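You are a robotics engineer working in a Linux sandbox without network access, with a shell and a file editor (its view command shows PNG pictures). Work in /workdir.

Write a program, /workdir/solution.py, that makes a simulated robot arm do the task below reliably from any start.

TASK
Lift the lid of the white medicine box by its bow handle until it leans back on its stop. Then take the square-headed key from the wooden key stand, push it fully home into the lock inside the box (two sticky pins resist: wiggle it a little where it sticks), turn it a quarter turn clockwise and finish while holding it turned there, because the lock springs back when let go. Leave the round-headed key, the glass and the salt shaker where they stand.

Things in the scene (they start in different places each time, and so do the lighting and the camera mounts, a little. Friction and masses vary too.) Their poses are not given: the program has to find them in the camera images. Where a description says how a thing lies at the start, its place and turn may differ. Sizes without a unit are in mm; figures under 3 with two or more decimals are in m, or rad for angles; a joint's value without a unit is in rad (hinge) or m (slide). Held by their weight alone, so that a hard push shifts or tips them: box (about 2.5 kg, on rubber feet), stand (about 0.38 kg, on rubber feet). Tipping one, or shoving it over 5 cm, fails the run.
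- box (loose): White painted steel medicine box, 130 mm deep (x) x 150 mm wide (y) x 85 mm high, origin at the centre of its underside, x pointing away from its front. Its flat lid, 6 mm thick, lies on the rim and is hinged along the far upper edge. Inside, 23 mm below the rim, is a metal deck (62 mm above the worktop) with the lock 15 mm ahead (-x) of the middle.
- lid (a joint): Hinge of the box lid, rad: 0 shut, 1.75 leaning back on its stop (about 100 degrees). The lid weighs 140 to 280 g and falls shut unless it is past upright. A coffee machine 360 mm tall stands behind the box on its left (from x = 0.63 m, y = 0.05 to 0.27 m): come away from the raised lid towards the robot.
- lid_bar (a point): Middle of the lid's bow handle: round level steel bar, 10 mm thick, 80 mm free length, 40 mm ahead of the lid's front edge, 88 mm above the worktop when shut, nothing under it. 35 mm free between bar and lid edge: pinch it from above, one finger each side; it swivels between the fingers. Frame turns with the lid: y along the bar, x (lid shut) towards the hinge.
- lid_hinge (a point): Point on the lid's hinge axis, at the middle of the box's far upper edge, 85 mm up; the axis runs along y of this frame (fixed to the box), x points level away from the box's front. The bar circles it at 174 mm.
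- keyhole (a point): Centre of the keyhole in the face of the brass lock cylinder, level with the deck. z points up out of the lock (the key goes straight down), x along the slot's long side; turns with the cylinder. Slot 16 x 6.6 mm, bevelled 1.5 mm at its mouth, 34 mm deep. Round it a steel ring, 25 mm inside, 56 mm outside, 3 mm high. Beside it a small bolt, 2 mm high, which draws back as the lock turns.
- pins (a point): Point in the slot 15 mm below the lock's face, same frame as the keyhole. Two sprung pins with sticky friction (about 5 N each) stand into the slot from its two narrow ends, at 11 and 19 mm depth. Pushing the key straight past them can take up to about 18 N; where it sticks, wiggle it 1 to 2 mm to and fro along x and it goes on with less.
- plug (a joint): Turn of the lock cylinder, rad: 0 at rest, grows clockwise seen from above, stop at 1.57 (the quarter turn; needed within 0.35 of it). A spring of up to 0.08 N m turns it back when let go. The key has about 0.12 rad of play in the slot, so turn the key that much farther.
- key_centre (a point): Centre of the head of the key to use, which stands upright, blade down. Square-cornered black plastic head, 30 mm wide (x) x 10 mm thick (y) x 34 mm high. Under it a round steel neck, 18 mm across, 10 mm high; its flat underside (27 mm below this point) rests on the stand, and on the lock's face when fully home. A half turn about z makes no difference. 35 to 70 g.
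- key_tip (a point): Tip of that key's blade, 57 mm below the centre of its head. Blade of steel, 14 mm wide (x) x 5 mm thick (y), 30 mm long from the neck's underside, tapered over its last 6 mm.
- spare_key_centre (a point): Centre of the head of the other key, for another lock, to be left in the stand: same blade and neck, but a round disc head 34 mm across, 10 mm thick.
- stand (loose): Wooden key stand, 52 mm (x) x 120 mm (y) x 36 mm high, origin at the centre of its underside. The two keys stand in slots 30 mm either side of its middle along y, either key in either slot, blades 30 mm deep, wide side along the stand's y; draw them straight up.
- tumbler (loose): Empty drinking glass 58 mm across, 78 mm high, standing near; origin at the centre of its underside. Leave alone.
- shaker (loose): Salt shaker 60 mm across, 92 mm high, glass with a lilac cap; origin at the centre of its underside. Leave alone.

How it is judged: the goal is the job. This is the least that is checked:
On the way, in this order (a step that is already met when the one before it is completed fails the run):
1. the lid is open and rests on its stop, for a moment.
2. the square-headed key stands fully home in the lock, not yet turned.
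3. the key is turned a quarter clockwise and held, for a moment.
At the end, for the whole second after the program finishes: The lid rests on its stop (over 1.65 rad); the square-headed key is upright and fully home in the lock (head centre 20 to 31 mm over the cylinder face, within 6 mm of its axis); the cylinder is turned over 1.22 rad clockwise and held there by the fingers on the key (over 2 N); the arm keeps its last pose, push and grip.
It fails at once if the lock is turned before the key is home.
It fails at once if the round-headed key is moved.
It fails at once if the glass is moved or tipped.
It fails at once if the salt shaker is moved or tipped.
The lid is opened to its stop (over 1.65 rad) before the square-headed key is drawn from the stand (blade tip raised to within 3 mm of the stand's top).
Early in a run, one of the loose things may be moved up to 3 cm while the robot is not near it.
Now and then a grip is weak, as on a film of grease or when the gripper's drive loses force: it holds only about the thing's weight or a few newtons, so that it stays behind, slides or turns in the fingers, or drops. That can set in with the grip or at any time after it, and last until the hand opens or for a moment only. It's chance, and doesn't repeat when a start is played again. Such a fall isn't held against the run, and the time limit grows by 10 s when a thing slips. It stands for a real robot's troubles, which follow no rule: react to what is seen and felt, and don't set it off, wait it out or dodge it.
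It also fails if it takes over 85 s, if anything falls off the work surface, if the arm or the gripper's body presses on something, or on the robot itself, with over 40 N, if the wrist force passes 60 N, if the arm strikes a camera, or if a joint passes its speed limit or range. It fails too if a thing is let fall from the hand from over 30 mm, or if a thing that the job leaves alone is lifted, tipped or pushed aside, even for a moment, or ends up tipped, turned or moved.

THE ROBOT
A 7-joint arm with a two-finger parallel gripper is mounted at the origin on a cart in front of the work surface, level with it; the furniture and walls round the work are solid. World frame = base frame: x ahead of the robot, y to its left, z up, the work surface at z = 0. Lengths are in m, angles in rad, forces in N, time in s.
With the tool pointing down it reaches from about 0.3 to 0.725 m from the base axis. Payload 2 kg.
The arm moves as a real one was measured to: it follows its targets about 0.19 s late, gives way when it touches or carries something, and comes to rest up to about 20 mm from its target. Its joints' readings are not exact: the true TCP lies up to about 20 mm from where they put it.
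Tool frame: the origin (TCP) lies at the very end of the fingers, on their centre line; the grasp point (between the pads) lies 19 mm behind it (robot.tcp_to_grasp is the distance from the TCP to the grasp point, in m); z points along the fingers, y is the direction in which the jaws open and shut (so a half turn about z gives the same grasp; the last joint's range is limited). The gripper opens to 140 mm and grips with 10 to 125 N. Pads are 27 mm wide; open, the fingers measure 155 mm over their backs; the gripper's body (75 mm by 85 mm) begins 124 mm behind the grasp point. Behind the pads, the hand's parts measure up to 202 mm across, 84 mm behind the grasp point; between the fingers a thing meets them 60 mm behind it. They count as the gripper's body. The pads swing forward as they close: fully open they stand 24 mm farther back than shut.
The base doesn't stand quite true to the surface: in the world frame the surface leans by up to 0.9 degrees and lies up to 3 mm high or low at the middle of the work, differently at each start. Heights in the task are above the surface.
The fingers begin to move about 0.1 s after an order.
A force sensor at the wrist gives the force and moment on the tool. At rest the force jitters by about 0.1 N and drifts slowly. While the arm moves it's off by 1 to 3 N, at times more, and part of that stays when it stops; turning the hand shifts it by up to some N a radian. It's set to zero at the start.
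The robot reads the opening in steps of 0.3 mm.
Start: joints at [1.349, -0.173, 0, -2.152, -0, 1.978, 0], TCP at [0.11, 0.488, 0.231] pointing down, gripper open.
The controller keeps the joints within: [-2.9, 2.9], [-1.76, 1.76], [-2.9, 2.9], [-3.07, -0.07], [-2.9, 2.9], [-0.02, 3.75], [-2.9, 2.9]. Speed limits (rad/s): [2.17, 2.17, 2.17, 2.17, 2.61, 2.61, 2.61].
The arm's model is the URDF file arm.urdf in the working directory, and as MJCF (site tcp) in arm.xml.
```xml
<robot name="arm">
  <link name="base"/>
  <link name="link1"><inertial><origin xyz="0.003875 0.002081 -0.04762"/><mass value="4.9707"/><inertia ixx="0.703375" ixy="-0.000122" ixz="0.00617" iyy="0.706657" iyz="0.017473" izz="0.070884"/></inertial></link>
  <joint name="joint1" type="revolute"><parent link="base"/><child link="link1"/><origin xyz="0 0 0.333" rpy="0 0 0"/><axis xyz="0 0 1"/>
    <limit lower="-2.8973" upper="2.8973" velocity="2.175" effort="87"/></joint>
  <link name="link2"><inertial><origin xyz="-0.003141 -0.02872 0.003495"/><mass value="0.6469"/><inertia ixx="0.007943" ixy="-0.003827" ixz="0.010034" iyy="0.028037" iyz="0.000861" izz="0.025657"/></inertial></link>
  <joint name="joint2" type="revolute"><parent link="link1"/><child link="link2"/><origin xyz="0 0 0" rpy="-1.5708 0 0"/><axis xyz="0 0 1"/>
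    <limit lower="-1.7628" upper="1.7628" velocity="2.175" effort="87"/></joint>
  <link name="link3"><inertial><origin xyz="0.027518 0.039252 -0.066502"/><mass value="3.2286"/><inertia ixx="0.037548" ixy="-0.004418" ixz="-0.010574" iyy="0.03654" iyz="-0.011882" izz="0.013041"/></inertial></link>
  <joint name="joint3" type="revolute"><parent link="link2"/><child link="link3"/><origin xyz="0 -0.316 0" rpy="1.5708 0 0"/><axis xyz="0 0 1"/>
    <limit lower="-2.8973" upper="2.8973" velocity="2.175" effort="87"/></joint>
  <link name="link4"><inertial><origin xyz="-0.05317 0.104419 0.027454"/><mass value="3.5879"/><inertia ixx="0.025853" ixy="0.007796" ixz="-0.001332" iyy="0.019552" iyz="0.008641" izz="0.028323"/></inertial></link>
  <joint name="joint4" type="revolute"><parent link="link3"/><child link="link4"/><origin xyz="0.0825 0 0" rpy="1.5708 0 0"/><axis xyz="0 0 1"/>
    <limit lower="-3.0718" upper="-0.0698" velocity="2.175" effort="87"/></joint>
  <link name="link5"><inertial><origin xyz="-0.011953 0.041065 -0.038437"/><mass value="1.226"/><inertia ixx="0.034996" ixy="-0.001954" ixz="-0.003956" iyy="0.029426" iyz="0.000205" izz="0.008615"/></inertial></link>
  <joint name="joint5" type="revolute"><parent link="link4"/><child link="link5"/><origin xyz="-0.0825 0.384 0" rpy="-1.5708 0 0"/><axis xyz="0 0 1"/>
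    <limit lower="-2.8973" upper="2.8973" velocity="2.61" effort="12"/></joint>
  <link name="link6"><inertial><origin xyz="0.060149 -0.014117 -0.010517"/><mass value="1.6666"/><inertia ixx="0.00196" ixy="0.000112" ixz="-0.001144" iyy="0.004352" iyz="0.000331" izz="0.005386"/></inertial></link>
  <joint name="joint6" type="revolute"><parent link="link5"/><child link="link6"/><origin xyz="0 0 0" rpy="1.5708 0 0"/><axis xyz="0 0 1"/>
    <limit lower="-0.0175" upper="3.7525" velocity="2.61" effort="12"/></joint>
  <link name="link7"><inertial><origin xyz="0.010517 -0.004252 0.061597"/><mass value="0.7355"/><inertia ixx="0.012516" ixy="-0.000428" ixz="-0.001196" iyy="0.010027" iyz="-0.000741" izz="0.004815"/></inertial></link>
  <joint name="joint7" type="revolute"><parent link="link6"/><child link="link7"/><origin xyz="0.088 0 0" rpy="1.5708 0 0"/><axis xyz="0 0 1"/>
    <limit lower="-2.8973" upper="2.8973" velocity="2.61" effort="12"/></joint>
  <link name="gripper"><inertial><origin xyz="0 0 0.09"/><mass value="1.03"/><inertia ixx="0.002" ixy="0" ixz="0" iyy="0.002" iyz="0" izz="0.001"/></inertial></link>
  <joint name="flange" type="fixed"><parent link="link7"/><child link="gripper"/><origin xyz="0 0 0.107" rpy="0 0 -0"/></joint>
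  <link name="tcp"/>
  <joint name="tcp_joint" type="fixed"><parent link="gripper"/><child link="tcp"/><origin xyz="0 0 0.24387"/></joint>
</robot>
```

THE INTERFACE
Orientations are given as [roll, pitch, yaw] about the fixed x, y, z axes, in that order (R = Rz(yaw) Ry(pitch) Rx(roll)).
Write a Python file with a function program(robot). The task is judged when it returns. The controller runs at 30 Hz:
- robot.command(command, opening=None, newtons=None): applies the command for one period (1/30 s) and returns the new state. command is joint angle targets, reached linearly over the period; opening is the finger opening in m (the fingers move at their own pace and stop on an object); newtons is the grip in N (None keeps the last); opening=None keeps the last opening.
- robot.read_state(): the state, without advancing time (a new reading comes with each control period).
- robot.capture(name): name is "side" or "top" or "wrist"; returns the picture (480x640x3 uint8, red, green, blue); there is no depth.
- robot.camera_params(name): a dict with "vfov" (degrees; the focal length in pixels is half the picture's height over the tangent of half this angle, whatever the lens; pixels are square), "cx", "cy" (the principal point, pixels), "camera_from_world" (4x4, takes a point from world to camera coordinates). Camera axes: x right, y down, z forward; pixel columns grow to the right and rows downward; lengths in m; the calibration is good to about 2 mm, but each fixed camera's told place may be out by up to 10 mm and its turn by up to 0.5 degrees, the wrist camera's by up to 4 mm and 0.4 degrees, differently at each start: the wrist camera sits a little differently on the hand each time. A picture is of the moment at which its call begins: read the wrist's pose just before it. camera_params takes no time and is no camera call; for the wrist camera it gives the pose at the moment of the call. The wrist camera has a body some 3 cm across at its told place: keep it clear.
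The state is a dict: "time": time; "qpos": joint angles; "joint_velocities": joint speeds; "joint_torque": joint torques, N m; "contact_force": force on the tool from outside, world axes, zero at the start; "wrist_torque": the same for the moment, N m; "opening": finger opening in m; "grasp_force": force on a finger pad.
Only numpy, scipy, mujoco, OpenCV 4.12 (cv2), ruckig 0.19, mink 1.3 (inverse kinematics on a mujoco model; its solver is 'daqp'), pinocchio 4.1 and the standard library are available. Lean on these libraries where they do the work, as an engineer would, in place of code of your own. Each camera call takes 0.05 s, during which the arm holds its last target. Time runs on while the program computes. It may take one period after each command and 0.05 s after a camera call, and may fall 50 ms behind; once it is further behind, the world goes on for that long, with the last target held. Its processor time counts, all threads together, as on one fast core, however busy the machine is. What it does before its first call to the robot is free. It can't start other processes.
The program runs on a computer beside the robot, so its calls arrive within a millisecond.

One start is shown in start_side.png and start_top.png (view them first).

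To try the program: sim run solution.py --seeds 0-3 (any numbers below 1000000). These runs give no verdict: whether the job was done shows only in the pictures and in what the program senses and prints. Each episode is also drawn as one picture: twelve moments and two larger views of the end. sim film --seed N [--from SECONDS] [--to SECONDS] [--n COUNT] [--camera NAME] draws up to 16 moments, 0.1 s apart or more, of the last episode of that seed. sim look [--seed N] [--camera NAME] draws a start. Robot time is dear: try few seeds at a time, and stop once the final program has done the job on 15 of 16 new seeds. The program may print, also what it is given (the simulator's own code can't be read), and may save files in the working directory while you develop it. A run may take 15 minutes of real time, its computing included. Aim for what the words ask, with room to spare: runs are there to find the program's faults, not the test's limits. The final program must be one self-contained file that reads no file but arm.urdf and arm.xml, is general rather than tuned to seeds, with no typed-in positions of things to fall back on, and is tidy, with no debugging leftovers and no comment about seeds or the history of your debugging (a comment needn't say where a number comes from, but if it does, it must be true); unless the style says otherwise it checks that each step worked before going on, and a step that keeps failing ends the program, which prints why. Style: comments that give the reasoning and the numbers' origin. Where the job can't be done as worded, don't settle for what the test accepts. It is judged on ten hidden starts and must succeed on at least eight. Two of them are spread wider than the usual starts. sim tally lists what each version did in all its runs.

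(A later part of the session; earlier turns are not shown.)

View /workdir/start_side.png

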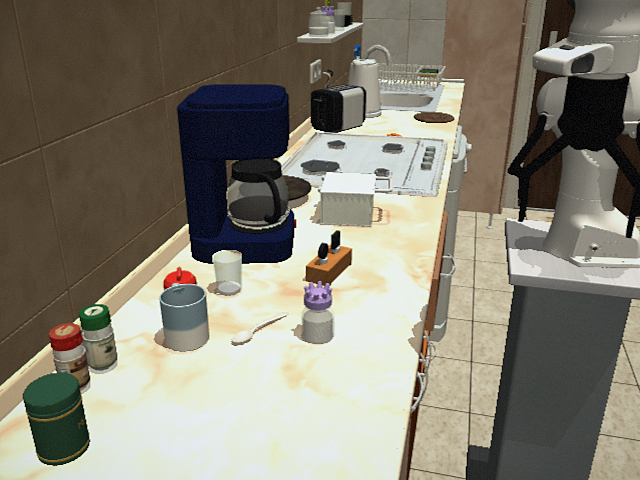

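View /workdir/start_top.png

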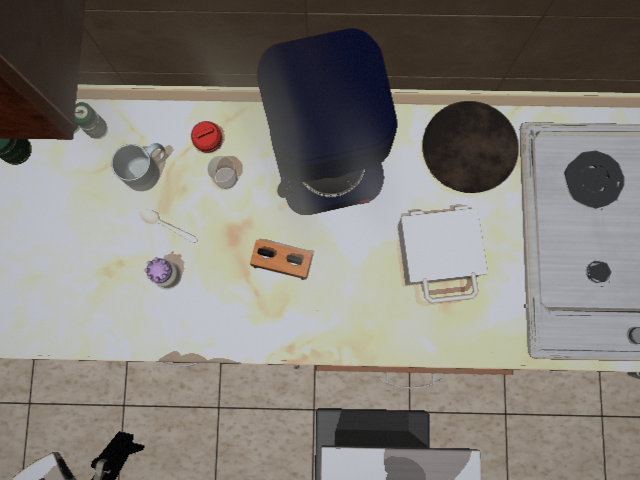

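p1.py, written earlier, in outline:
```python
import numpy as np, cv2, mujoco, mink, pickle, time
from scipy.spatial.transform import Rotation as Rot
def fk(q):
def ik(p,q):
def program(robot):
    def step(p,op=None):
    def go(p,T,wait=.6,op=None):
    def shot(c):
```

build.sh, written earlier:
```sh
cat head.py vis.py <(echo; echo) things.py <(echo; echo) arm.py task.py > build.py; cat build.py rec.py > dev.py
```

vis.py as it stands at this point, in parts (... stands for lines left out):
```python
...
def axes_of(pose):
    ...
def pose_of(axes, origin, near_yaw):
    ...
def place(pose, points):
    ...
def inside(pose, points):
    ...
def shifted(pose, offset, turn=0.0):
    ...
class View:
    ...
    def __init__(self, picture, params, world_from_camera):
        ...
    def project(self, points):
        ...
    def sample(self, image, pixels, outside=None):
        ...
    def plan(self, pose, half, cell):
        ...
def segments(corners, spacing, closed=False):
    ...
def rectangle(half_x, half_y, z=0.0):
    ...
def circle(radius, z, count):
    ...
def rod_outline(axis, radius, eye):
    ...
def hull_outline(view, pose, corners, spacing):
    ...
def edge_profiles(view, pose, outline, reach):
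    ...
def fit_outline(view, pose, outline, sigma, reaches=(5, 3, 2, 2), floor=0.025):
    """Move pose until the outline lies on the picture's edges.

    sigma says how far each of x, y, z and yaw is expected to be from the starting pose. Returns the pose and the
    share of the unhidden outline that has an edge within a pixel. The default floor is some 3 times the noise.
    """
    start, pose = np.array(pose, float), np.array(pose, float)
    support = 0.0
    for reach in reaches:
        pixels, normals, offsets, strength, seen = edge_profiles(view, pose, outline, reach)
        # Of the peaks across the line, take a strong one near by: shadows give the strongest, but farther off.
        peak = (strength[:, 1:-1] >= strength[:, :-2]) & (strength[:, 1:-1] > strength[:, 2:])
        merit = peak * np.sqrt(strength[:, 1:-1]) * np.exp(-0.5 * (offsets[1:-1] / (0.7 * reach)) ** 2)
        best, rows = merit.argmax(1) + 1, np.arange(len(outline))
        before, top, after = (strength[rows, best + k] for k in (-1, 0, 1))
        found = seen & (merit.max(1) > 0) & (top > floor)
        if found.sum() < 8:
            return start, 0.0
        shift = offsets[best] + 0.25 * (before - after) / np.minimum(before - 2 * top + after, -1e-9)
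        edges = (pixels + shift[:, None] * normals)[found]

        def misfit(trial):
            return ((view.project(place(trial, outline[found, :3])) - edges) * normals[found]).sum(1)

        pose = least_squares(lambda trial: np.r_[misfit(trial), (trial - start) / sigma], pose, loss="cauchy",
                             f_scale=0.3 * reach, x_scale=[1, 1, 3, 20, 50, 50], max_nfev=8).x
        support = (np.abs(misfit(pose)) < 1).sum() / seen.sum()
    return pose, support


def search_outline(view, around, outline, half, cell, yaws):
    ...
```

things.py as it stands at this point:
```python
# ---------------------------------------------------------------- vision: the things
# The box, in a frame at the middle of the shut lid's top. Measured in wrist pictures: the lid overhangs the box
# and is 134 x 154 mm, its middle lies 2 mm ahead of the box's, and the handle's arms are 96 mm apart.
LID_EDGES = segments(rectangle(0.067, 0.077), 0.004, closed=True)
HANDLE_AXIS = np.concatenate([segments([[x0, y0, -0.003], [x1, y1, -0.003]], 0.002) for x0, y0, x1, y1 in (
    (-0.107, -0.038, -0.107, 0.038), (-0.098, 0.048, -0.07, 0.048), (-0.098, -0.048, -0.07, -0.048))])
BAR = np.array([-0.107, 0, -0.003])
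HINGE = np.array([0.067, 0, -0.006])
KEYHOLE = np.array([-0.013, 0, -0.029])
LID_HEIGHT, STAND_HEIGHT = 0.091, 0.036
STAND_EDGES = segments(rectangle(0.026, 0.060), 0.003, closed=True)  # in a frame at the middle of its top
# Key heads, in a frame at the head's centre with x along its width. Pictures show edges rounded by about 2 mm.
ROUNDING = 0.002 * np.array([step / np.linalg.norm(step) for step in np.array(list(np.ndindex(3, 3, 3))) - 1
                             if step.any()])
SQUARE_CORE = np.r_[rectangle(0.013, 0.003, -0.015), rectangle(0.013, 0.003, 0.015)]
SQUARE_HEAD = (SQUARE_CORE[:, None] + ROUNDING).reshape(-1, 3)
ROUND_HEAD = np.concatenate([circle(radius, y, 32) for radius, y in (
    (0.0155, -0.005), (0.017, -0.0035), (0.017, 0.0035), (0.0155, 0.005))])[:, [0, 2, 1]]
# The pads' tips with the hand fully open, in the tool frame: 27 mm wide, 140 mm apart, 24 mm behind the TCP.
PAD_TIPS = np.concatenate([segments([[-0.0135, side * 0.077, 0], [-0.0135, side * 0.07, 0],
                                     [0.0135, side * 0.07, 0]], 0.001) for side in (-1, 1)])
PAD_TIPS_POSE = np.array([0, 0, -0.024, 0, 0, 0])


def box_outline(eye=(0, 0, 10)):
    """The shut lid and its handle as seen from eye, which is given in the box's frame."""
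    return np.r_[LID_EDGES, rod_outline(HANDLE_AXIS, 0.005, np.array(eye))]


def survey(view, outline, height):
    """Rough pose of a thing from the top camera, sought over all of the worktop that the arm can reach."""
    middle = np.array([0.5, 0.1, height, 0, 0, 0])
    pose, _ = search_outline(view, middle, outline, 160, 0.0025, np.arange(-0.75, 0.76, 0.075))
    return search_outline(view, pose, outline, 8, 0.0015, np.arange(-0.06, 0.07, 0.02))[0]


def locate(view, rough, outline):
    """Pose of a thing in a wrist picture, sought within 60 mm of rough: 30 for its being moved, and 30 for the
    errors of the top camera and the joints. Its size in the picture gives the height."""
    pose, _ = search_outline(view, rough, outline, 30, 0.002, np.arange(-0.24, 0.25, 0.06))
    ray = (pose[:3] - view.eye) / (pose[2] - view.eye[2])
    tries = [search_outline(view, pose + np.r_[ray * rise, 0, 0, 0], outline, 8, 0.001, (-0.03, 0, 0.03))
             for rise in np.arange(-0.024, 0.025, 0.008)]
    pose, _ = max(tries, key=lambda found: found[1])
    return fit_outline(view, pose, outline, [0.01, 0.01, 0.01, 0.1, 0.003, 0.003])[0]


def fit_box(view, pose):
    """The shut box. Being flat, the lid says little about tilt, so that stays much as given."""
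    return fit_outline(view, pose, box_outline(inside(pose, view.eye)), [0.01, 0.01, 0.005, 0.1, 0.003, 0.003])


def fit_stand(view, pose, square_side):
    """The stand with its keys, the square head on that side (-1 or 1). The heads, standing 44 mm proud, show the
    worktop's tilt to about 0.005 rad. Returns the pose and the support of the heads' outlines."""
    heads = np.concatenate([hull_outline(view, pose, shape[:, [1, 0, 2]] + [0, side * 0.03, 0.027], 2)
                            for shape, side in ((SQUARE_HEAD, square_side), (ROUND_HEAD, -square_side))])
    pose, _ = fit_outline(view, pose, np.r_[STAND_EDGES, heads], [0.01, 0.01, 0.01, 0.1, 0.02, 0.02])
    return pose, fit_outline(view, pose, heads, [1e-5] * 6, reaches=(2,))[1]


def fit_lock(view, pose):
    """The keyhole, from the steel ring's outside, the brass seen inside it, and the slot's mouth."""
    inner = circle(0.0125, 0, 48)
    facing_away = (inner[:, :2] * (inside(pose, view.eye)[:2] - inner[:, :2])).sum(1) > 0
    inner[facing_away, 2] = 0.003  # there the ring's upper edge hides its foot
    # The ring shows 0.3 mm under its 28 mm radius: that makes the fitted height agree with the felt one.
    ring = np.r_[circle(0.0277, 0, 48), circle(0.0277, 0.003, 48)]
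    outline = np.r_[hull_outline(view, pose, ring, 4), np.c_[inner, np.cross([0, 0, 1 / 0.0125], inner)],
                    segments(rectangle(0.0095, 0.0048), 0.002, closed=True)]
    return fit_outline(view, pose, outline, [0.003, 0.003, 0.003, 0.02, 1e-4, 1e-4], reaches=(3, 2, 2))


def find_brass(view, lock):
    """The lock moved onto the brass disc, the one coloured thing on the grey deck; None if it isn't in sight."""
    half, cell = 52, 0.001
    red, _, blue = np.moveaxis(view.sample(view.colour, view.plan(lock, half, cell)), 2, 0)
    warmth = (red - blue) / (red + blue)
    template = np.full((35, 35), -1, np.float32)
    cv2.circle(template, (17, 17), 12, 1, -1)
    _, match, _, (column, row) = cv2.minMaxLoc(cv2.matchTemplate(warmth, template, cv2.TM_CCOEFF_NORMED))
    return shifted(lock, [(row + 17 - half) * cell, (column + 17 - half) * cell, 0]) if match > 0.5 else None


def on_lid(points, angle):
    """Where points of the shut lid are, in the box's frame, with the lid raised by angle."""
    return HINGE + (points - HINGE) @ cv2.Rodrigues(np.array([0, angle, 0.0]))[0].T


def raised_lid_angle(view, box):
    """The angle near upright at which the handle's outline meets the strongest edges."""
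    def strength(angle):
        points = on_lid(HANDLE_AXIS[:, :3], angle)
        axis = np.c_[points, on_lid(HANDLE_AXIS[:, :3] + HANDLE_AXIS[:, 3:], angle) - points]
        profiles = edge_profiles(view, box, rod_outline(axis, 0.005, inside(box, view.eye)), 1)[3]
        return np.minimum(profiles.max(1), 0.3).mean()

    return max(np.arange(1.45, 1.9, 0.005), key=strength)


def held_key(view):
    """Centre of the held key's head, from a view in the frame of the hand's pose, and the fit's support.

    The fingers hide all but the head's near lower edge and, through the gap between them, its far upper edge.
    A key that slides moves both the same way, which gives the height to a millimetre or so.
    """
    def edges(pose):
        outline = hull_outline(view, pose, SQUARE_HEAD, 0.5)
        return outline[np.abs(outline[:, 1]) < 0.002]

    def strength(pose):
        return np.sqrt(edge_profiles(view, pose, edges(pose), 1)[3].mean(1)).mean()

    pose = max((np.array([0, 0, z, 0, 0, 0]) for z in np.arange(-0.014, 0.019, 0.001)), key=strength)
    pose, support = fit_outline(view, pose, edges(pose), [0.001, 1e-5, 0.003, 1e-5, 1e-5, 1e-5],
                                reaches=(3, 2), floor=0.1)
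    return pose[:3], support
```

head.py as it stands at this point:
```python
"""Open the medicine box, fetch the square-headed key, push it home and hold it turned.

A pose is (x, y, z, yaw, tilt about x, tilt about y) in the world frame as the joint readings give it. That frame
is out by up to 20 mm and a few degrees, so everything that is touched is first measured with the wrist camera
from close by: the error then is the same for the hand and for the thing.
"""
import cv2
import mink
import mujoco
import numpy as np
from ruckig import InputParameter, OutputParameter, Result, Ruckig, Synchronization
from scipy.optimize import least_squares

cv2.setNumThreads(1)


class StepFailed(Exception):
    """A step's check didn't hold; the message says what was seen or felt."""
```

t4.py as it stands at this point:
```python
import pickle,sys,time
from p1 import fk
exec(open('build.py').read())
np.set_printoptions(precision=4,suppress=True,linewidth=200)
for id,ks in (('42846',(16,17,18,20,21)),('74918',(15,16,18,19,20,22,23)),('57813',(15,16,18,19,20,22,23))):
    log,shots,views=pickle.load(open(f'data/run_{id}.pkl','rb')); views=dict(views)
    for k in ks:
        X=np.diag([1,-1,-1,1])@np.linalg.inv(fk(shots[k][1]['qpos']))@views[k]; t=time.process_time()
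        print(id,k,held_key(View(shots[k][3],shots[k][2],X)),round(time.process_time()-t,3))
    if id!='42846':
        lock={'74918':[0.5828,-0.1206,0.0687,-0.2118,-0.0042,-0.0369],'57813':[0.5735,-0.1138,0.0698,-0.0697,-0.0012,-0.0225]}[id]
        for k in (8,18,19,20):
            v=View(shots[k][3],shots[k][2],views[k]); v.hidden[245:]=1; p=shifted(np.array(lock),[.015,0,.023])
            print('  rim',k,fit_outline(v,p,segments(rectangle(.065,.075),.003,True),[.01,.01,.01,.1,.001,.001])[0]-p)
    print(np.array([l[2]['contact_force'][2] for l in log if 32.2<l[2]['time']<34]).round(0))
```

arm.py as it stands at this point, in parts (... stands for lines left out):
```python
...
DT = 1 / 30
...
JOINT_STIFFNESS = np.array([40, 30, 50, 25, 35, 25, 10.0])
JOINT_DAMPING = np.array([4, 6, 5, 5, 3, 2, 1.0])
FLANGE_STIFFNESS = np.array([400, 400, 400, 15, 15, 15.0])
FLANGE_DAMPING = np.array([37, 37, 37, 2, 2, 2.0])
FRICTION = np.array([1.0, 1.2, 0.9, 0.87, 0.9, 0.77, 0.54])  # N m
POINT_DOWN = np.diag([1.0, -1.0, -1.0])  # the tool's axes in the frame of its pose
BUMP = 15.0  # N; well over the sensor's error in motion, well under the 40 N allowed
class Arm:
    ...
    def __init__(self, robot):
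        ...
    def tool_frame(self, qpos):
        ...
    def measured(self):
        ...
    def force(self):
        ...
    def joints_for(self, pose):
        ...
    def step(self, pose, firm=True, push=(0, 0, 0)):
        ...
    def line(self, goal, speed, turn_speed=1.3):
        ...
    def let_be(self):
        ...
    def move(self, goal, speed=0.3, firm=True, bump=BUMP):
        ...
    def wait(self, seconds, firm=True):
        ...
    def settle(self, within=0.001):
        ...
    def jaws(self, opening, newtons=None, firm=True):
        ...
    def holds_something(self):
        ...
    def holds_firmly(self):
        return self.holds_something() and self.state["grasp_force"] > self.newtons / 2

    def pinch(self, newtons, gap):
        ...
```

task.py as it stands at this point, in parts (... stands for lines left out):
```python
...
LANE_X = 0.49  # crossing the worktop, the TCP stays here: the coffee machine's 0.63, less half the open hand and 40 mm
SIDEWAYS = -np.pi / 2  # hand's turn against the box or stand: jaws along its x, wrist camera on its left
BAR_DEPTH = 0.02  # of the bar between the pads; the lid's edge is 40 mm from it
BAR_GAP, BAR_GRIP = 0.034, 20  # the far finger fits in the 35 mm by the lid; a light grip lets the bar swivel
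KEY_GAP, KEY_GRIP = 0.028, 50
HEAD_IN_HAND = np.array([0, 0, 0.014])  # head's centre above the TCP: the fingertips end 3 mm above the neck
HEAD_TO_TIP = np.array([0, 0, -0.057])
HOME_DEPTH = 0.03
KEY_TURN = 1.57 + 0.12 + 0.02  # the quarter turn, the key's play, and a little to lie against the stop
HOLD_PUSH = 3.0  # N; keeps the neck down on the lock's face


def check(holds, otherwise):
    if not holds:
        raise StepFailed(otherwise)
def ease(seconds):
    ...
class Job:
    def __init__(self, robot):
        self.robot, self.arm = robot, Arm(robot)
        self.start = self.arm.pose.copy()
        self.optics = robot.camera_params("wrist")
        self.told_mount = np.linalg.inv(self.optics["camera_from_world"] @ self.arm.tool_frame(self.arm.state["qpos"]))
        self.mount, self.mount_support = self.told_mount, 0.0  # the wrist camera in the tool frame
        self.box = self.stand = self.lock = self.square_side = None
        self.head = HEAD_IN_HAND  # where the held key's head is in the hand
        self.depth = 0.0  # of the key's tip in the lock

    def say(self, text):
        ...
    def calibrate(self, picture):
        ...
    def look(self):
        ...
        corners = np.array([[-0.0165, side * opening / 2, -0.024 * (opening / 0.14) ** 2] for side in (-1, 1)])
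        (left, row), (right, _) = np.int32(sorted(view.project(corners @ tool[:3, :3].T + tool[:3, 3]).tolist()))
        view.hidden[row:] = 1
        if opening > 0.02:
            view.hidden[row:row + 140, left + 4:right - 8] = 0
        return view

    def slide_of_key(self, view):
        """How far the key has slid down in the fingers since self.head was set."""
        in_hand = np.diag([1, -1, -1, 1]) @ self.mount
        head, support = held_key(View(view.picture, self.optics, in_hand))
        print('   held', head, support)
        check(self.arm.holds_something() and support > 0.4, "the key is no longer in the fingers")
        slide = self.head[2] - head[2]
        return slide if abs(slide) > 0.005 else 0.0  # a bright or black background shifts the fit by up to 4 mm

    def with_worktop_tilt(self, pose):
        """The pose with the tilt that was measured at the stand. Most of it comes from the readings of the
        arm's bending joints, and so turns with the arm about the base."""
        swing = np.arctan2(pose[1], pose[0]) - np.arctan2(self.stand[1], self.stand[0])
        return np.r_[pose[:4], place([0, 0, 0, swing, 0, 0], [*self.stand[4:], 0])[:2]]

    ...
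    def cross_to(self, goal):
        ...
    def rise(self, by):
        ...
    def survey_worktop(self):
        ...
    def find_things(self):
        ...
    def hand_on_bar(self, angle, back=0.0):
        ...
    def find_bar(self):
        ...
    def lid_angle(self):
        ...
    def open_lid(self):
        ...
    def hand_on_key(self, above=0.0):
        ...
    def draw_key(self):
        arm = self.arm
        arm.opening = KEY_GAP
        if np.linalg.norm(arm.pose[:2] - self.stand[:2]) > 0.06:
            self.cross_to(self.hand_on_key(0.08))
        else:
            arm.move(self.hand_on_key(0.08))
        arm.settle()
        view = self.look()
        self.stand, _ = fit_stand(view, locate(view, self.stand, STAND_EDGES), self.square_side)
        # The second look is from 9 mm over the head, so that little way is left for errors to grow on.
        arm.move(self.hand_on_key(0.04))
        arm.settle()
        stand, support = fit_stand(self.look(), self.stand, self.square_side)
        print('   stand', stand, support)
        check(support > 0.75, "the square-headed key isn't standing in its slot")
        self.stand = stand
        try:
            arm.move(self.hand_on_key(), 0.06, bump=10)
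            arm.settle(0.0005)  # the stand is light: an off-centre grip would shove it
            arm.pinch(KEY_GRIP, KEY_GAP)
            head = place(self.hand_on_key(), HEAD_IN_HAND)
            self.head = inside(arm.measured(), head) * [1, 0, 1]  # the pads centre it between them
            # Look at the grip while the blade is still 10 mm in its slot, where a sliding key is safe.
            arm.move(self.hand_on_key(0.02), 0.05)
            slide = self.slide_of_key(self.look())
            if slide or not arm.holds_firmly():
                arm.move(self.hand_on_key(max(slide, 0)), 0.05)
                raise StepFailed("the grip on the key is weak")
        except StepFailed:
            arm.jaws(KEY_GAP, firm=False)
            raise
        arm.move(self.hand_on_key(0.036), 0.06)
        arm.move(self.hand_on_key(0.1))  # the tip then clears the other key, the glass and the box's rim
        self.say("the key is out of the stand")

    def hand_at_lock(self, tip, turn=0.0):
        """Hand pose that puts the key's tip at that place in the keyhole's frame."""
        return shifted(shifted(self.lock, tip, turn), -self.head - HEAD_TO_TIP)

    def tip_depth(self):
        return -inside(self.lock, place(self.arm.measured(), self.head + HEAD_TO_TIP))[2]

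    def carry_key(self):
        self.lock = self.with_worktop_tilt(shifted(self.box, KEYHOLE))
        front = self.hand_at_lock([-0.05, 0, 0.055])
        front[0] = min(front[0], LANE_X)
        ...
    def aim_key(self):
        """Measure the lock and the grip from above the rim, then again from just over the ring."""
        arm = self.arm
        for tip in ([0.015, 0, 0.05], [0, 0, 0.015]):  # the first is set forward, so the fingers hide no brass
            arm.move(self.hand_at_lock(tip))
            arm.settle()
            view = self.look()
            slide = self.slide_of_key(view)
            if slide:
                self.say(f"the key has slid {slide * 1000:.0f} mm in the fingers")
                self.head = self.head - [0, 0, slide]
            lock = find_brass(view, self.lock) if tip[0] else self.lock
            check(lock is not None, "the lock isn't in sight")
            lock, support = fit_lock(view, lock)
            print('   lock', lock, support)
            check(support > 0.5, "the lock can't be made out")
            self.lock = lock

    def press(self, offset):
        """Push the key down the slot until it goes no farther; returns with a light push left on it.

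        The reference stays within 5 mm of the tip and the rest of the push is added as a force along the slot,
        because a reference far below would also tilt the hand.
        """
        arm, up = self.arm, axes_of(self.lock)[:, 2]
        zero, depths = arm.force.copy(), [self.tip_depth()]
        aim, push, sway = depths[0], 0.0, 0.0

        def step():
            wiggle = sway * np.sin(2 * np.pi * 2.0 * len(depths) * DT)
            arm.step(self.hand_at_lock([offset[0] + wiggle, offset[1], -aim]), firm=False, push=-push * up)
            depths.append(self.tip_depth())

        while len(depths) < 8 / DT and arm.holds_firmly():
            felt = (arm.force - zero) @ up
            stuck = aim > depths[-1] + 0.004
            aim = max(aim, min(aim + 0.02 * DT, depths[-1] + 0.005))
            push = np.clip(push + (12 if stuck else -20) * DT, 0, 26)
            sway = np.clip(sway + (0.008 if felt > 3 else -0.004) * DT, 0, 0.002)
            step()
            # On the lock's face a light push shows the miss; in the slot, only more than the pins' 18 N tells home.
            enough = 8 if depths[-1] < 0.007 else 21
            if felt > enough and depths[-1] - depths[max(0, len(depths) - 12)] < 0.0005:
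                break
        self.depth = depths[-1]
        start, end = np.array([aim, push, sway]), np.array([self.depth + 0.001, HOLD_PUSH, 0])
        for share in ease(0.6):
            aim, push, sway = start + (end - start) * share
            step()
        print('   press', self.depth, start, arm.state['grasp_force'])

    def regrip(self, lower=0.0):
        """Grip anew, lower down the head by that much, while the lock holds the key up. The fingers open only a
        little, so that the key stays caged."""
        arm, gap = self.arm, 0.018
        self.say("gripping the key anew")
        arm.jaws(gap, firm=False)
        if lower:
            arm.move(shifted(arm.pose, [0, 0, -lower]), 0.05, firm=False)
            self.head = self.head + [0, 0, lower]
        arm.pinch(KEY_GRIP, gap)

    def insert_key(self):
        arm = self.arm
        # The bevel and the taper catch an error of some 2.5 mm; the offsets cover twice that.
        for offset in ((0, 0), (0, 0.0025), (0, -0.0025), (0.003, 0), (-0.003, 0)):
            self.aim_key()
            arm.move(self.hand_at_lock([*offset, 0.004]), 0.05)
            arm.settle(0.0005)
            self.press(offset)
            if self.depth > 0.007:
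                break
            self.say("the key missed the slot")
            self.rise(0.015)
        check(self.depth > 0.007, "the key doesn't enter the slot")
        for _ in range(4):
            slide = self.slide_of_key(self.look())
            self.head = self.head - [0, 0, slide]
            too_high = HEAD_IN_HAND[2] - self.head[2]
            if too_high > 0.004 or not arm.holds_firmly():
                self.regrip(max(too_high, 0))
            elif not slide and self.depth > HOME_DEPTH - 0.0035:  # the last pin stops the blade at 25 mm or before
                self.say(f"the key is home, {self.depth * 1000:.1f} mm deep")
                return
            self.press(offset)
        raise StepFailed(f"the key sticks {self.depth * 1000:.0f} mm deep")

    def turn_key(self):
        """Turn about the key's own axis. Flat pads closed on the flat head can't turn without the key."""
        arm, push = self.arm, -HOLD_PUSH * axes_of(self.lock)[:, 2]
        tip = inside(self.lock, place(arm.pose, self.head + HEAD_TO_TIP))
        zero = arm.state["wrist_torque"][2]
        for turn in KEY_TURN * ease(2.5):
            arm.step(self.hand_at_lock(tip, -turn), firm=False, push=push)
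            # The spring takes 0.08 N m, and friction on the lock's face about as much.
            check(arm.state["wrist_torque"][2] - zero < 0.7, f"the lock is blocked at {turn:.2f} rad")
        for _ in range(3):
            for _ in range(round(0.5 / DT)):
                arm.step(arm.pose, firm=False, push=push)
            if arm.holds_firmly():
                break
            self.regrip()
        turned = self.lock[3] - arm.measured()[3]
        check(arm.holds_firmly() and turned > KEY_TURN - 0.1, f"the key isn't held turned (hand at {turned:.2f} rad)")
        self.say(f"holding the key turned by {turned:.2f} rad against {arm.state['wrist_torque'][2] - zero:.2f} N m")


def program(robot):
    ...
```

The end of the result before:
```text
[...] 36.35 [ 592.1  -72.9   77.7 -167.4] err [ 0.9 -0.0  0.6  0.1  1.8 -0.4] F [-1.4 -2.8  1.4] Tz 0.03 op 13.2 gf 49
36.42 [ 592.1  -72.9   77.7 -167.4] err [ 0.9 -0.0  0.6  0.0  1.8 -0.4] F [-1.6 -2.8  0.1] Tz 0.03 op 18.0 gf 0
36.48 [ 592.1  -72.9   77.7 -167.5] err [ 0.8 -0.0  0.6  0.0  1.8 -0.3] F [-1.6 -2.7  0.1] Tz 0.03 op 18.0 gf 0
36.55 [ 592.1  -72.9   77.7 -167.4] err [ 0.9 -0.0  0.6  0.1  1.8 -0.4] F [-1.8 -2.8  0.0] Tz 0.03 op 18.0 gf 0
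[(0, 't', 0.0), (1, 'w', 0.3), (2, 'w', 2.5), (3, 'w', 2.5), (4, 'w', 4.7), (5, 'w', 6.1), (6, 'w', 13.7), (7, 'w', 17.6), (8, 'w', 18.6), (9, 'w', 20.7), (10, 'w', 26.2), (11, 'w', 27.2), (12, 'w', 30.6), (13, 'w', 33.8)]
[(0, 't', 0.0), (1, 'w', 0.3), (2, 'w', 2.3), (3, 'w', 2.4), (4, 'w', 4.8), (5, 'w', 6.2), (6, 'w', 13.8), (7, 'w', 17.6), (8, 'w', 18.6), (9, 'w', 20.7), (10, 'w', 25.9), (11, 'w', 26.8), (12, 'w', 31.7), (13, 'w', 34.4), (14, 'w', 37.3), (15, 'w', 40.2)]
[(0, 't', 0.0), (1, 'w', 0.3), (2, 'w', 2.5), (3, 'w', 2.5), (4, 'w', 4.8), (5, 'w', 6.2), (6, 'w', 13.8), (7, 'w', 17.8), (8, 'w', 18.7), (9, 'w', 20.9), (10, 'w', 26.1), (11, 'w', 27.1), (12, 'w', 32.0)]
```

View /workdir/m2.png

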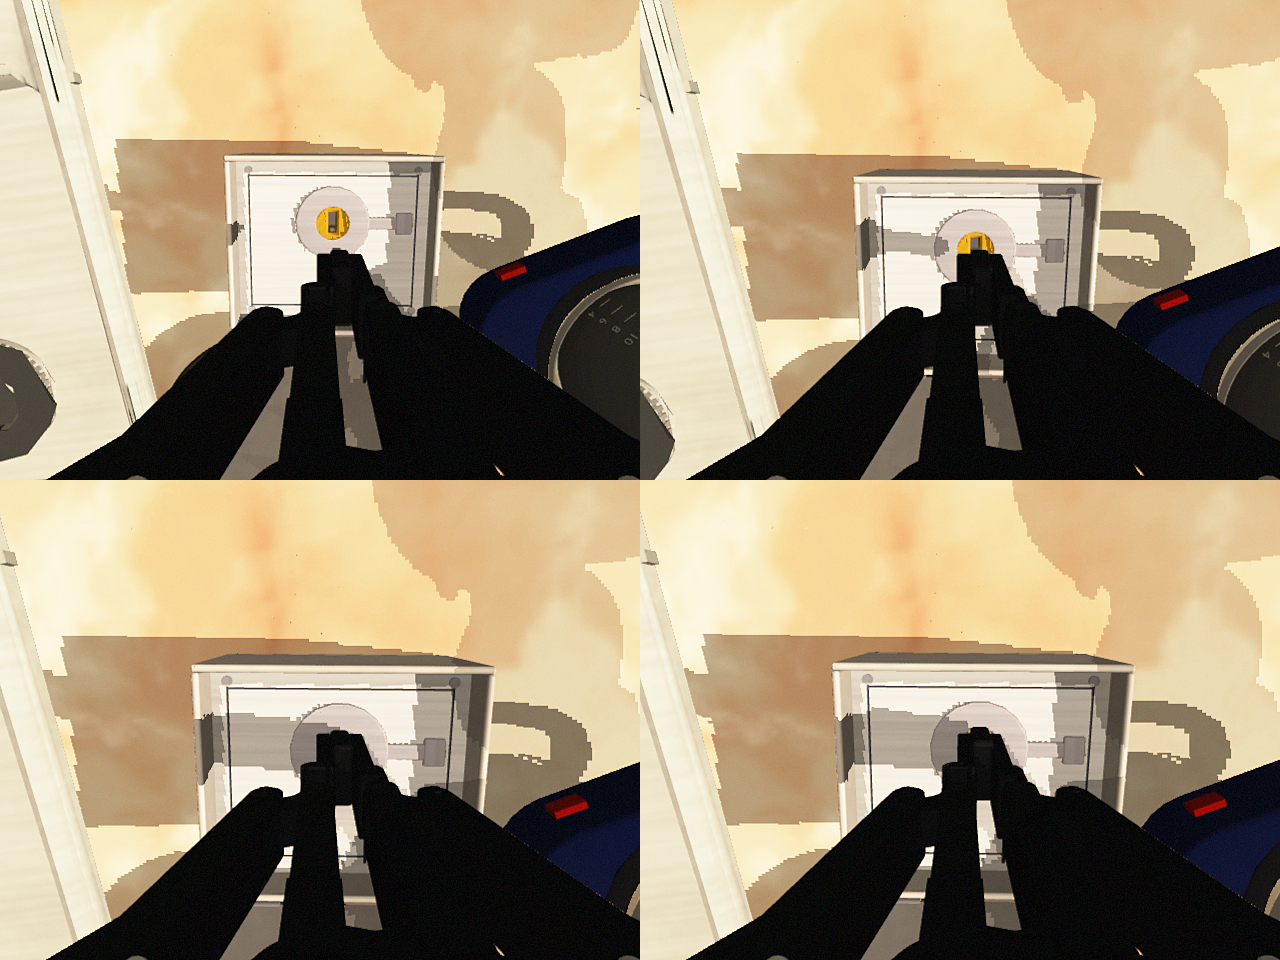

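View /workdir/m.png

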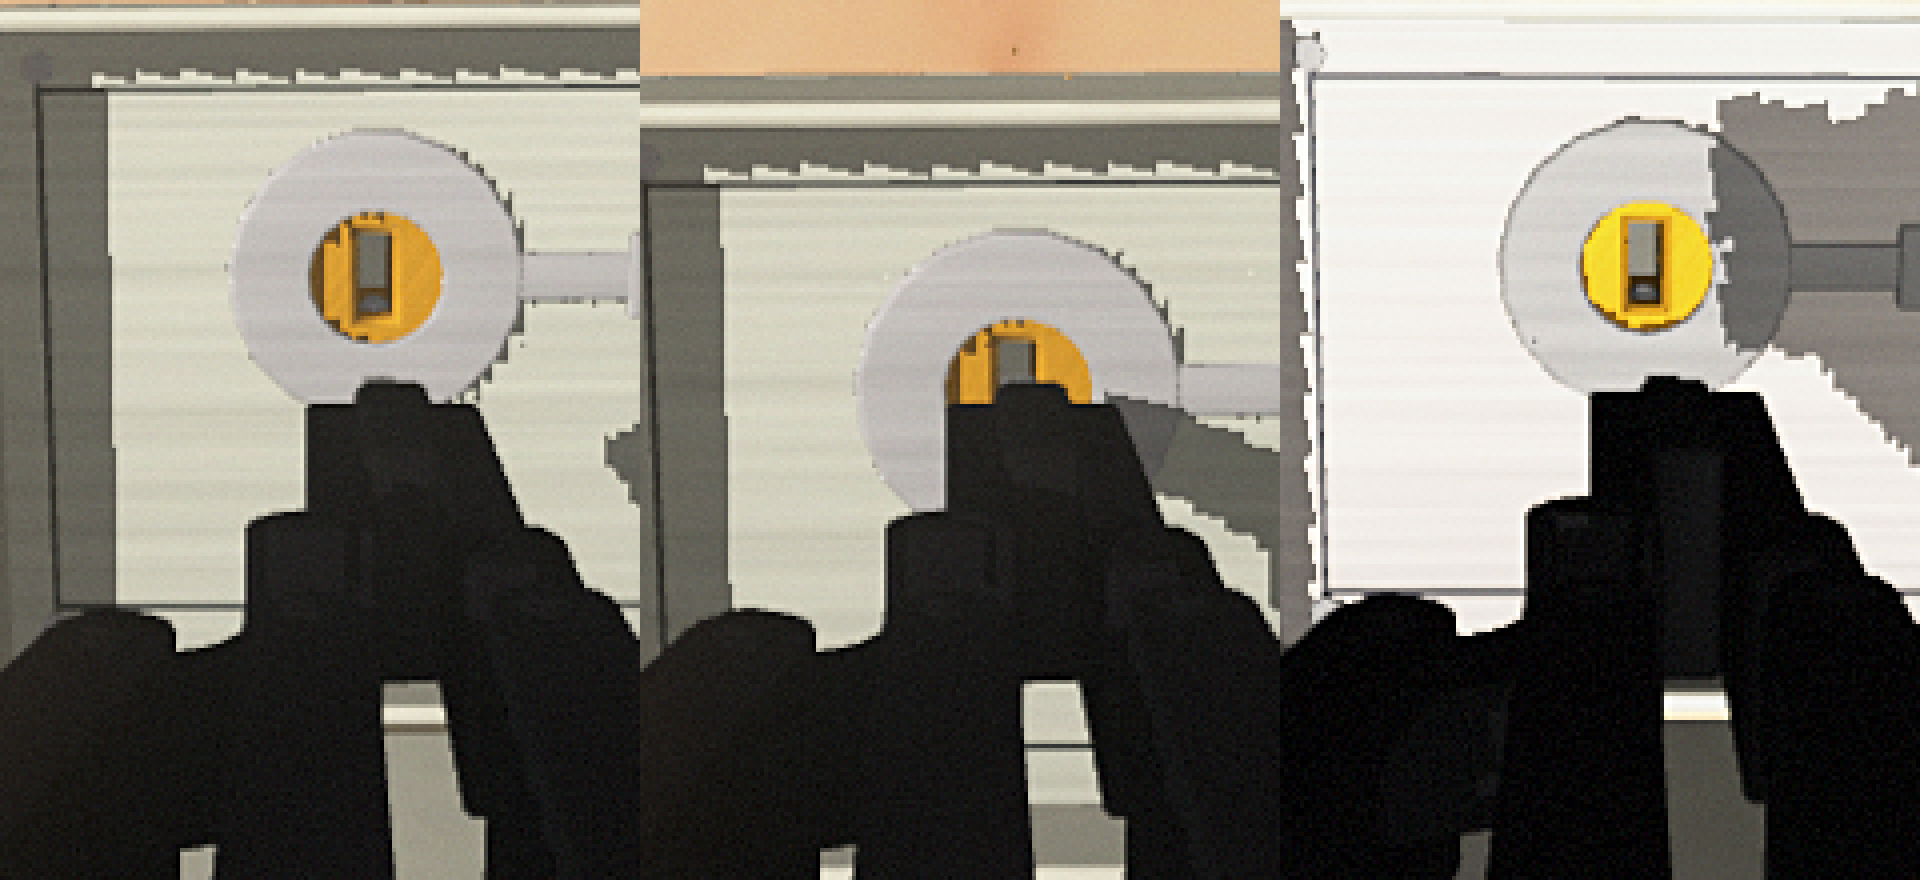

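```bash
cd /workdir; python - <<'E'
s=open('vis.py').read()
a=s.index('        pose = least_squares('); b=s.index('        support = (np.abs')
s=s[:a]+'''        def cost_terms(trial):
            # Cauchy's loss for the edges, which may be false; plain squares for the pull towards the start.
            ratio = misfit(trial) / (0.3 * reach)
            return np.r_[0.3 * reach * np.sign(ratio) * np.sqrt(np.log1p(ratio ** 2)), (trial - start) / sigma]

        pose = least_squares(cost_terms, pose, x_scale="jac", max_nfev=10).x
'''+s[b:]
open('vis.py','w').write(s)
s=open('things.py').read()
s=s.replace("KEYHOLE = np.array([-0.013, 0, -0.029])","KEYHOLE = np.array([-0.013, 0, -0.03])")
s=s.replace('''    # The ring shows 0.3 mm under its 28 mm radius: that makes the fitted height agree with the felt one.
    ring = np.r_[circle(0.0277, 0, 48), circle(0.0277, 0.003, 48)]
''','''    ring = np.r_[circle(0.0277, 0, 48), circle(0.0277, 0.003, 48)]  # in pictures it's 0.3 mm under its radius
''').replace("[0.003, 0.003, 0.003, 0.02, 1e-4, 1e-4]","[0.003, 0.003, 0.0002, 0.02, 1e-4, 1e-4]")
s=s.replace('''and the slot's mouth."""''','''and the slot's mouth. Its height
    stays much as given: the ring is too small to tell it as well as the lid did."""''')
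a=s.index('def held_key')
s=s[:a]+'''def head_edge_height(view, head):
    """Height of the held head's lower edge, from a view in the frame of the hand's pose; None if it isn't seen.

    The head is 3 mm wider than the pads, so this edge shows as a black step beyond the fingertips. A hanging key
    can only slide straight down, which moves the step by about half a pixel a millimetre.
    """
    heights = np.arange(0.004, -0.04, -0.00025)
    points = np.stack(np.broadcast_arrays(head[0] - 0.0145, np.linspace(-0.002, 0.002, 9)[:, None], heights), -1)
    brightness = view.sample(view.colour, view.project(points)).mean((0, 2))
    # The first rise out of black is the head's; the stronger ones beyond it belong to the background.
    rise = brightness[8:] - brightness[:-8]
    peaks, _ = find_peaks(rise, height=0.12 * brightness.min())
    return heights[peaks[0] + 4] if len(peaks) else None
'''
open('things.py','w').write(s)
s=open('head.py').read().replace("from scipy.optimize import least_squares\n","from scipy.optimize import least_squares\nfrom scipy.signal import find_peaks\n"); open('head.py','w').write(s)
E
cat > t4.py <<'E'
import pickle,sys,time
from p1 import fk
exec(open('build.py').read())
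np.set_printoptions(precision=4,suppress=True,linewidth=200)
for id,ks in (('42846',(16,17,18,20,21)),('74918',(15,16,18,19,20,22,23)),('57813',(15,16,18,19,20,22,23)),('98937',(9,10,11,12)),('96170',(9,10,11,12)),('20486',(9,10,11,12)),('86682',(9,10,11,12,13))):
    log,shots,views=pickle.load(open(f'data/run_{id}.pkl','rb')); views=dict(views[::-1]); o=[]
    for k in ks:
        X=np.diag([1,-1,-1,1])@np.linalg.inv(fk(shots[k][1]['qpos']))@views[k]
        o.append(head_edge_height(View(shots[k][3],shots[k][2],X),HEAD_IN_HAND))
    print(id,np.array(o)*1e3, [(round(l[2]['time'],1),round(l[2]['grasp_force'])) for a,l in zip(log,log[1:]) if abs(a[2]['grasp_force']-l[2]['grasp_force'])>5])
E
bash build.sh; python t4.py
```

```text
42846 [-1.5  -1.75 -3.75 -4.   -3.75] [(8.6, 8), (8.6, 22), (12.8, 0), (22.6, 50)]
74918 [-2.   -2.   -2.   -2.   -2.   -2.   -2.25] [(8.2, 7), (8.3, 21), (12.4, 0), (21.3, 50), (34.0, 57), (34.0, 51)]
57813 [-3.75 -1.75 -3.75 -3.75 -3.75 -3.75 -1.75] [(8.4, 8), (8.4, 22), (12.5, 0), (21.3, 50), (33.8, 56)]
98937 [-5.5  -3.25 -5.5  -5.5 ] [(7.5, 22), (11.5, 0), (19.9, 50)]
96170 [-2. -2. -2. -2.] [(7.5, 22), (11.5, 0), (20.1, 50)]
20486 [-4.5 -4.5 -4.5 -4.5] [(7.4, 22), (11.4, 0), (19.9, 50)]
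86682 [ -3.25  -3.5   -3.5   -3.25 -10.  ] [(7.3, 22), (11.4, 0), (19.9, 50), (20.4, 35), (20.5, 28), (30.1, 29), (30.8, 0), (31.1, 52), (34.0, 0), (34.7, 50), (35.0, 5), (35.4, 50), (35.7, 5), (36.0, 50), (36.4, 5)]
```

```bash
cd /workdir; python - <<'E'
s=open('arm.py').read().replace('> self.newtons / 2','> 0.75 * self.newtons'); open('arm.py','w').write(s)
s=open('task.py').read()
def sub(a,b,new):
    global s
    i=s.index(a); j=s.index(b,i); s=s[:i]+new+s[j:]
sub('    def slide_of_key','    def with_worktop_tilt','''    def head_edge(self, view):
        in_hand = View(view.picture, self.optics, np.diag([1, -1, -1, 1]) @ self.mount)
        height = head_edge_height(in_hand, self.head)
        check(self.arm.holds_something() and height is not None, "the key isn't in the fingers")
        return height

    def follow_slide(self, view):
        """Bring self.head up to date if the key has slid down in the fingers; returns by how much it has."""
        slide = self.edge - self.head_edge(view)
        print('   slide', slide)
        if slide < 0.004:  # under two pixels
            return 0.0
        self.say(f"the key has slid {slide * 1000:.0f} mm in the fingers")
        self.head, self.edge = self.head - [0, 0, slide], self.edge - slide
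        return slide

''')
s=s.replace("        self.depth = 0.0  # of the key's tip in the lock\n","        self.edge = None  # and the height at which its lower edge was seen\n")
s=s.replace('''            # Look at the grip while''','''            self.edge = self.head_edge(self.look())
            # Look at the grip while''').replace("slide = self.slide_of_key(self.look())\n            if slide or","slide = self.follow_slide(self.look())\n            if slide or").replace("max(slide, 0)","slide")
sub("            slide = self.slide_of_key(view)","            lock = find_brass","            self.follow_slide(view)\n")
sub('    def press','    def turn_key','''    def press(self, offset):
        """Push the key down the slot until it goes no farther, and leave a light push on it.

        The reference stays within 5 mm of the tip and the rest of the push is added as a force along the slot,
        because a reference far below would also tilt the hand.
        """
        arm, up = self.arm, axes_of(self.lock)[:, 2]
        zero, depths = arm.force.copy(), [self.tip_depth()]
        aim, push, sway = self.tip_depth(arm.pose), 0.0, 0.0

        def step():
            wiggle = sway * np.sin(2 * np.pi * 2.0 * len(depths) * DT)
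            arm.step(self.hand_at_lock([offset[0] + wiggle, offset[1], -aim]), firm=False, push=-push * up)
            depths.append(self.tip_depth())

        # A weak grip lets the key slide up only until its neck meets the fingertips; deeper than that is wrong.
        while len(depths) < 8 / DT and depths[-1] < HOME_DEPTH + 0.008:
            felt = (arm.force - zero) @ up
            stuck = aim > depths[-1] + 0.004
            aim = max(aim, min(aim + 0.02 * DT, depths[-1] + 0.005))
            push = np.clip(push + (12 if stuck else -20) * DT, 0, 26)
            sway = np.clip(sway + (0.008 if felt > 3 else -0.004) * DT, 0, 0.002)
            step()
            # Only more than the pins' 18 N proves the key home. A light push is enough to show that it stands on
            # the lock's face, and is all that a weak grip is trusted with.
            enough = 21 if depths[-1] > IN_SLOT and arm.holds_firmly() else 8
            if felt > enough and depths[-1] - depths[max(0, len(depths) - 12)] < 0.0005:
                break
        start = np.array([aim, push, sway])
        for share in ease(0.6):  # a sudden release would make the arm bounce
            aim, push, sway = start + (np.array([depths[-1] + 0.001, HOLD_PUSH, 0]) - start) * share
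            step()
        print('   press', depths[-1], start, arm.state['grasp_force'])
        return depths[-1]

    def regrip_in_lock(self):
        """Grip anew while the lock holds the key up, finding the right height by feel: with the fingers just
        clear of the head, their tips come down on the 18 mm neck."""
        arm, up = self.arm, axes_of(self.lock)[:, 2]
        self.say("gripping the key anew")
        arm.jaws(CAGE_GAP, firm=False)
        arm.jaws(0.013, firm=False)
        arm.let_be()
        zero = arm.force.copy()
        while (arm.force - zero) @ up < 4:
            check(inside(self.lock, arm.pose[:3])[2] > 0.002, "the fingertips don't find the key's neck")
            arm.step(shifted(arm.pose, [0, 0, -0.015 * DT]), firm=False)
        arm.move(shifted(arm.measured(), [0, 0, 0.003]), 0.03, firm=False, bump=30)
        arm.wait(0.2, firm=False)
        arm.pinch(KEY_GRIP, CAGE_GAP)
        self.head = np.r_[self.head[:2], HEAD_IN_HAND[2]]

    def insert_key(self):
        arm = self.arm
        # The bevel and the taper catch an error of some 2.5 mm; the offsets cover twice that.
        for offset in ((0, 0), (0, 0.0025), (0, -0.0025), (0.003, 0), (-0.003, 0)):
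            self.aim_key()
            arm.move(self.hand_at_lock([*offset, 0.004]), 0.05)
            arm.settle(0.0005)
            depth = self.press(offset)
            if depth > IN_SLOT:
                break
            self.say("the key missed the slot")
            self.rise(0.015)
        check(depth > IN_SLOT, "the key doesn't enter the slot")
        for _ in range(3):
            # The pins stop the blade at 25 mm or before. A key that has slid makes the depth doubtful.
            well_held = arm.holds_firmly() and abs(self.head[2] - HEAD_IN_HAND[2]) < 0.002
            if well_held and HOME_DEPTH - 0.003 < depth < HOME_DEPTH + 0.005:
                self.say(f"the key is home, {depth * 1000:.1f} mm deep")
                return
            self.regrip_in_lock()
            depth = self.press(offset)
        raise StepFailed(f"the key sticks {depth * 1000:.0f} mm deep")

''')
s=s.replace('''    def tip_depth(self):
        return -inside(self.lock, place(self.arm.measured(), self.head + HEAD_TO_TIP))[2]''','''    def tip_depth(self, hand=None):
        hand = self.arm.measured() if hand is None else hand
        return -inside(self.lock, place(hand, self.head + HEAD_TO_TIP))[2]''')
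s=s.replace("            self.regrip()\n",'''            self.say("gripping the key anew")
            arm.jaws(CAGE_GAP, firm=False)
            arm.pinch(KEY_GRIP, CAGE_GAP)
''')
s=s.replace("HOME_DEPTH = 0.03\n","CAGE_GAP = 0.018  # lets go of the key, yet keeps it from leaning or springing back far\nIN_SLOT, HOME_DEPTH = 0.007, 0.03  # depths of the key's tip: past its taper, and home\n")
open('task.py','w').write(s)
E
bash build.sh; sim run dev.py --seeds 20,23,24,25,26,27 | grep -v "^seed.*drawn"
```

```text
seed 20: ran (36.3 s, 0.35 s of it while the program computed)
  peaks (forces smoothed over 0.04 s; joint_speed as a share of its limit): {'wrist_N': 21.01, 'joint_speed': 0.62}
  printed:
    id 98937
       keys {-1: (array([ 0.5351,  0.2077,  0.0465,  0.3668, -0.0357, -0.0177]), np.float64(0.5390625)), 1: (array([ 0.536 ,  0.2078,  0.0449,  0.3715, -0.0097, -0.0403]), np.float64(0.937984496124031))} 1.0
      2.3 s  the square-headed key is the left one
       box [ 0.5788 -0.1053  0.1008 -0.0133 -0.0307 -0.0273] 0.9791666666666666
       box [ 0.5777 -0.1033  0.1017 -0.0158 -0.032  -0.0261] 0.9226190476190477
     13.8 s  the lid rests on its stop, seen at 1.75 rad
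       stand [ 0.5333  0.2091  0.0432  0.372  -0.0139 -0.0381] 1.0
       slide 0.0
     22.2 s  the key is out of the stand
       slide 0.0020000000000000018
       lock [ 0.5674 -0.1033  0.0715 -0.0115 -0.0319 -0.025 ] 0.85
       slide 0.0
       lock [ 0.5666 -0.1028  0.0715 -0.0119 -0.0319 -0.025 ] 0.78125
       press 0.029684363582025763 [ 0.0354 19.4667  0.002 ] 50.413625836372375
     32.0 s  the key is home, 29.7 mm deep
     35.0 s  holding the key turned by 1.71 rad against 0.07 N m
seed 23: ran (36.61 s, 0.36 s of it while the program computed)
  peaks (forces smoothed over 0.04 s; joint_speed as a share of its limit): {'wrist_N': 21.63, 'joint_speed': 0.63}
  printed:
    id 86682
       keys {-1: (array([ 0.55  ,  0.3142,  0.0468, -0.2463,  0.0002, -0.04  ]), np.float64(1.0)), 1: (array([ 0.5499,  0.3139,  0.0467, -0.2372,  0.0201, -0.0423]), np.float64(0.5648854961832062))} 1.0
      2.5 s  the square-headed key is the right one
       box [ 0.6043 -0.0761  0.104  -0.1694 -0.0193 -0.0324] 0.8220338983050848
       box [ 0.6026 -0.0748  0.1055 -0.1708 -0.0189 -0.0324] 0.9461077844311377
     13.8 s  the lid rests on its stop, seen at 1.76 rad
       stand [ 0.5483  0.3134  0.0448 -0.2426 -0.0156 -0.0354] 0.9869281045751634
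       slide 0.0
     22.3 s  the key is out of the stand
       slide 0.0
       lock [ 0.5922 -0.0736  0.0751 -0.1701 -0.0337 -0.019 ] 0.859504132231405
       slide 0.0
       lock [ 0.5914 -0.073   0.0751 -0.1675 -0.0337 -0.019 ] 0.9384615384615385
       press 0.03143175209712498 [ 0.0371 18.9333  0.002 ] 50.2302485704422
     32.3 s  the key is home, 31.4 mm deep
     35.3 s  holding the key turned by 1.70 rad against -0.06 N m
seed 24: ran (35.88 s, 0.37 s of it while the program computed)
  peaks (forces smoothed over 0.04 s; joint_speed as a share of its limit): {'wrist_N': 21.48, 'joint_speed': 0.63}
  printed:
    id 25598
       keys {-1: (array([ 0.5183,  0.2865,  0.0464, -0.3602, -0.0003, -0.0302]), np.float64(0.5546875)), 1: (array([ 0.5183,  0.2862,  0.0463, -0.3512,  0.0147, -0.036 ]), np.float64(1.0))} 1.0
      2.5 s  the square-headed key is the left one
       box [ 0.5423 -0.0967  0.0969 -0.017  -0.0082 -0.0347] 0.8669527896995708
       box [ 0.5414 -0.0965  0.0965 -0.0177 -0.0079 -0.0349] 0.7840909090909091
     13.8 s  the lid rests on its stop, seen at 1.77 rad
       stand [ 0.5176  0.2867  0.0446 -0.3488  0.0166 -0.0342] 0.9927536231884058
       slide 0.002250000000000002
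     21.5 s  the key is out of the stand
       slide 0.0
       lock [ 0.5303 -0.0964  0.0661 -0.0185 -0.0088 -0.037 ] 0.8333333333333334
       slide 0.0025000000000000022
       lock [ 0.5297 -0.0958  0.0661 -0.0138 -0.0088 -0.037 ] 0.8983050847457628
       press 0.030633197512412783 [ 0.0362 19.0667  0.002 ] 50.20118594169617
     31.6 s  the key is home, 30.6 mm deep
     34.6 s  holding the key turned by 1.70 rad against 0.08 N m
seed 25: ran (17.09 s, 0.79 s of it while the program computed)
  peaks (forces smoothed over 0.04 s; joint_speed as a share of its limit): {'wrist_N': 1.59, 'joint_speed': 0.51}
  printed:
    id 00829
       keys {-1: (array([ 0.5339, -0.1088,  0.0192, -0.0662, -0.015 ,  0.001 ]), np.float64(0.27941176470588236)), 1: (array([ 0.5338, -0.1089,  0.0193, -0.0615, -0.0102,  0.0039]), np.float64(0.27941176470588236))} 1.0
      3.3 s  find_things: the two keys can't be told apart
       keys {-1: (array([ 0.5493, -0.1223,  0.0193, -0.0634, -0.0071,  0.0029]), np.float64(0.23529411764705882)), 1: (array([ 0.5493, -0.1222,  0.0192, -0.0683, -0.0139,  0.0017]), np.float64(0.2608695652173913))} 1.0
      9.4 s  find_things: the two keys can't be told apart
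       keys {-1: (array([ 0.5497, -0.1224,  0.0184, -0.0617,  0.0008, -0.0031]), np.float64(0.35714285714285715)), 1: (array([ 0.5494, -0.1221,  0.019 , -0.0695, -0.0131,  0.002 ]), np.float64(0.2571428571428571))} 1.0
     15.7 s  find_things: the two keys can't be told apart
     15.7 s  giving up at find_things
seed 26: ran (36.0 s, 0.35 s of it while the program computed)
  peaks (forces smoothed over 0.04 s; joint_speed as a share of its limit): {'wrist_N': 20.99, 'joint_speed': 0.62}
  printed:
    id 59600
       keys {-1: (array([ 0.518 ,  0.2286,  0.0421, -0.2835, -0.0044, -0.0297]), np.float64(1.0)), 1: (array([ 0.5181,  0.2284,  0.0419, -0.2751,  0.012 , -0.0334]), np.float64(0.5503875968992248))} 1.0
      2.5 s  the square-headed key is the right one
       box [ 0.5562 -0.1274  0.0975  0.0637 -0.0214 -0.0222] 0.8927038626609443
       box [ 0.5552 -0.125   0.0973  0.0628 -0.0225 -0.0207] 0.9479768786127167
     13.7 s  the lid rests on its stop, seen at 1.76 rad
       stand [ 0.5166  0.2283  0.04   -0.2826 -0.011  -0.0218] 1.0
       slide 0.0
     21.7 s  the key is out of the stand
       slide 0.0002500000000000002
       lock [ 0.5444 -0.1256  0.0671  0.0671 -0.022  -0.0108] 0.8264462809917356
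       slide 0.0
       lock [ 0.5438 -0.125   0.0671  0.0693 -0.022  -0.0108] 0.875
       press 0.029527127926463958 [ 0.0352 19.4667  0.002 ] 49.98330116271973
     31.7 s  the key is home, 29.5 mm deep
     34.7 s  holding the key turned by 1.70 rad against 0.09 N m
seed 27: ran (36.78 s, 0.39 s of it while the program computed)
  peaks (forces smoothed over 0.04 s; joint_speed as a share of its limit): {'wrist_N': 22.01, 'joint_speed': 0.63}
  printed:
    id 63911
       keys {-1: (array([ 0.5327,  0.2701,  0.0472, -0.259 ,  0.0173, -0.0409]), np.float64(1.0)), 1: (array([ 0.5324,  0.2705,  0.0481, -0.2673, -0.007 , -0.0364]), np.float64(0.5891472868217055))} 1.0
      2.6 s  the square-headed key is the right one
       box [ 0.563  -0.1453  0.0986 -0.0874 -0.0131 -0.0376] 0.8765957446808511
       box [ 0.5615 -0.1442  0.098  -0.0896 -0.0131 -0.0362] 0.9005847953216374
     13.9 s  the lid rests on its stop, seen at 1.78 rad
       stand [ 0.5321  0.2691  0.0457 -0.2562  0.0089 -0.0431] 1.0
       slide 0.0
     22.3 s  the key is out of the stand
       slide 0.0007500000000000007
       lock [ 0.5504 -0.1426  0.0676 -0.0901 -0.0218 -0.0382] 0.7916666666666666
       slide 0.0002500000000000002
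       lock [ 0.5499 -0.1421  0.0676 -0.0904 -0.0218 -0.0382] 0.9180327868852459
       press 0.031956453757399646 [ 0.0377 19.8667  0.002 ] 54.98373806476593
     32.5 s  the key is home, 32.0 mm deep
     35.5 s  holding the key turned by 1.71 rad against 0.08 N m
6 run
```

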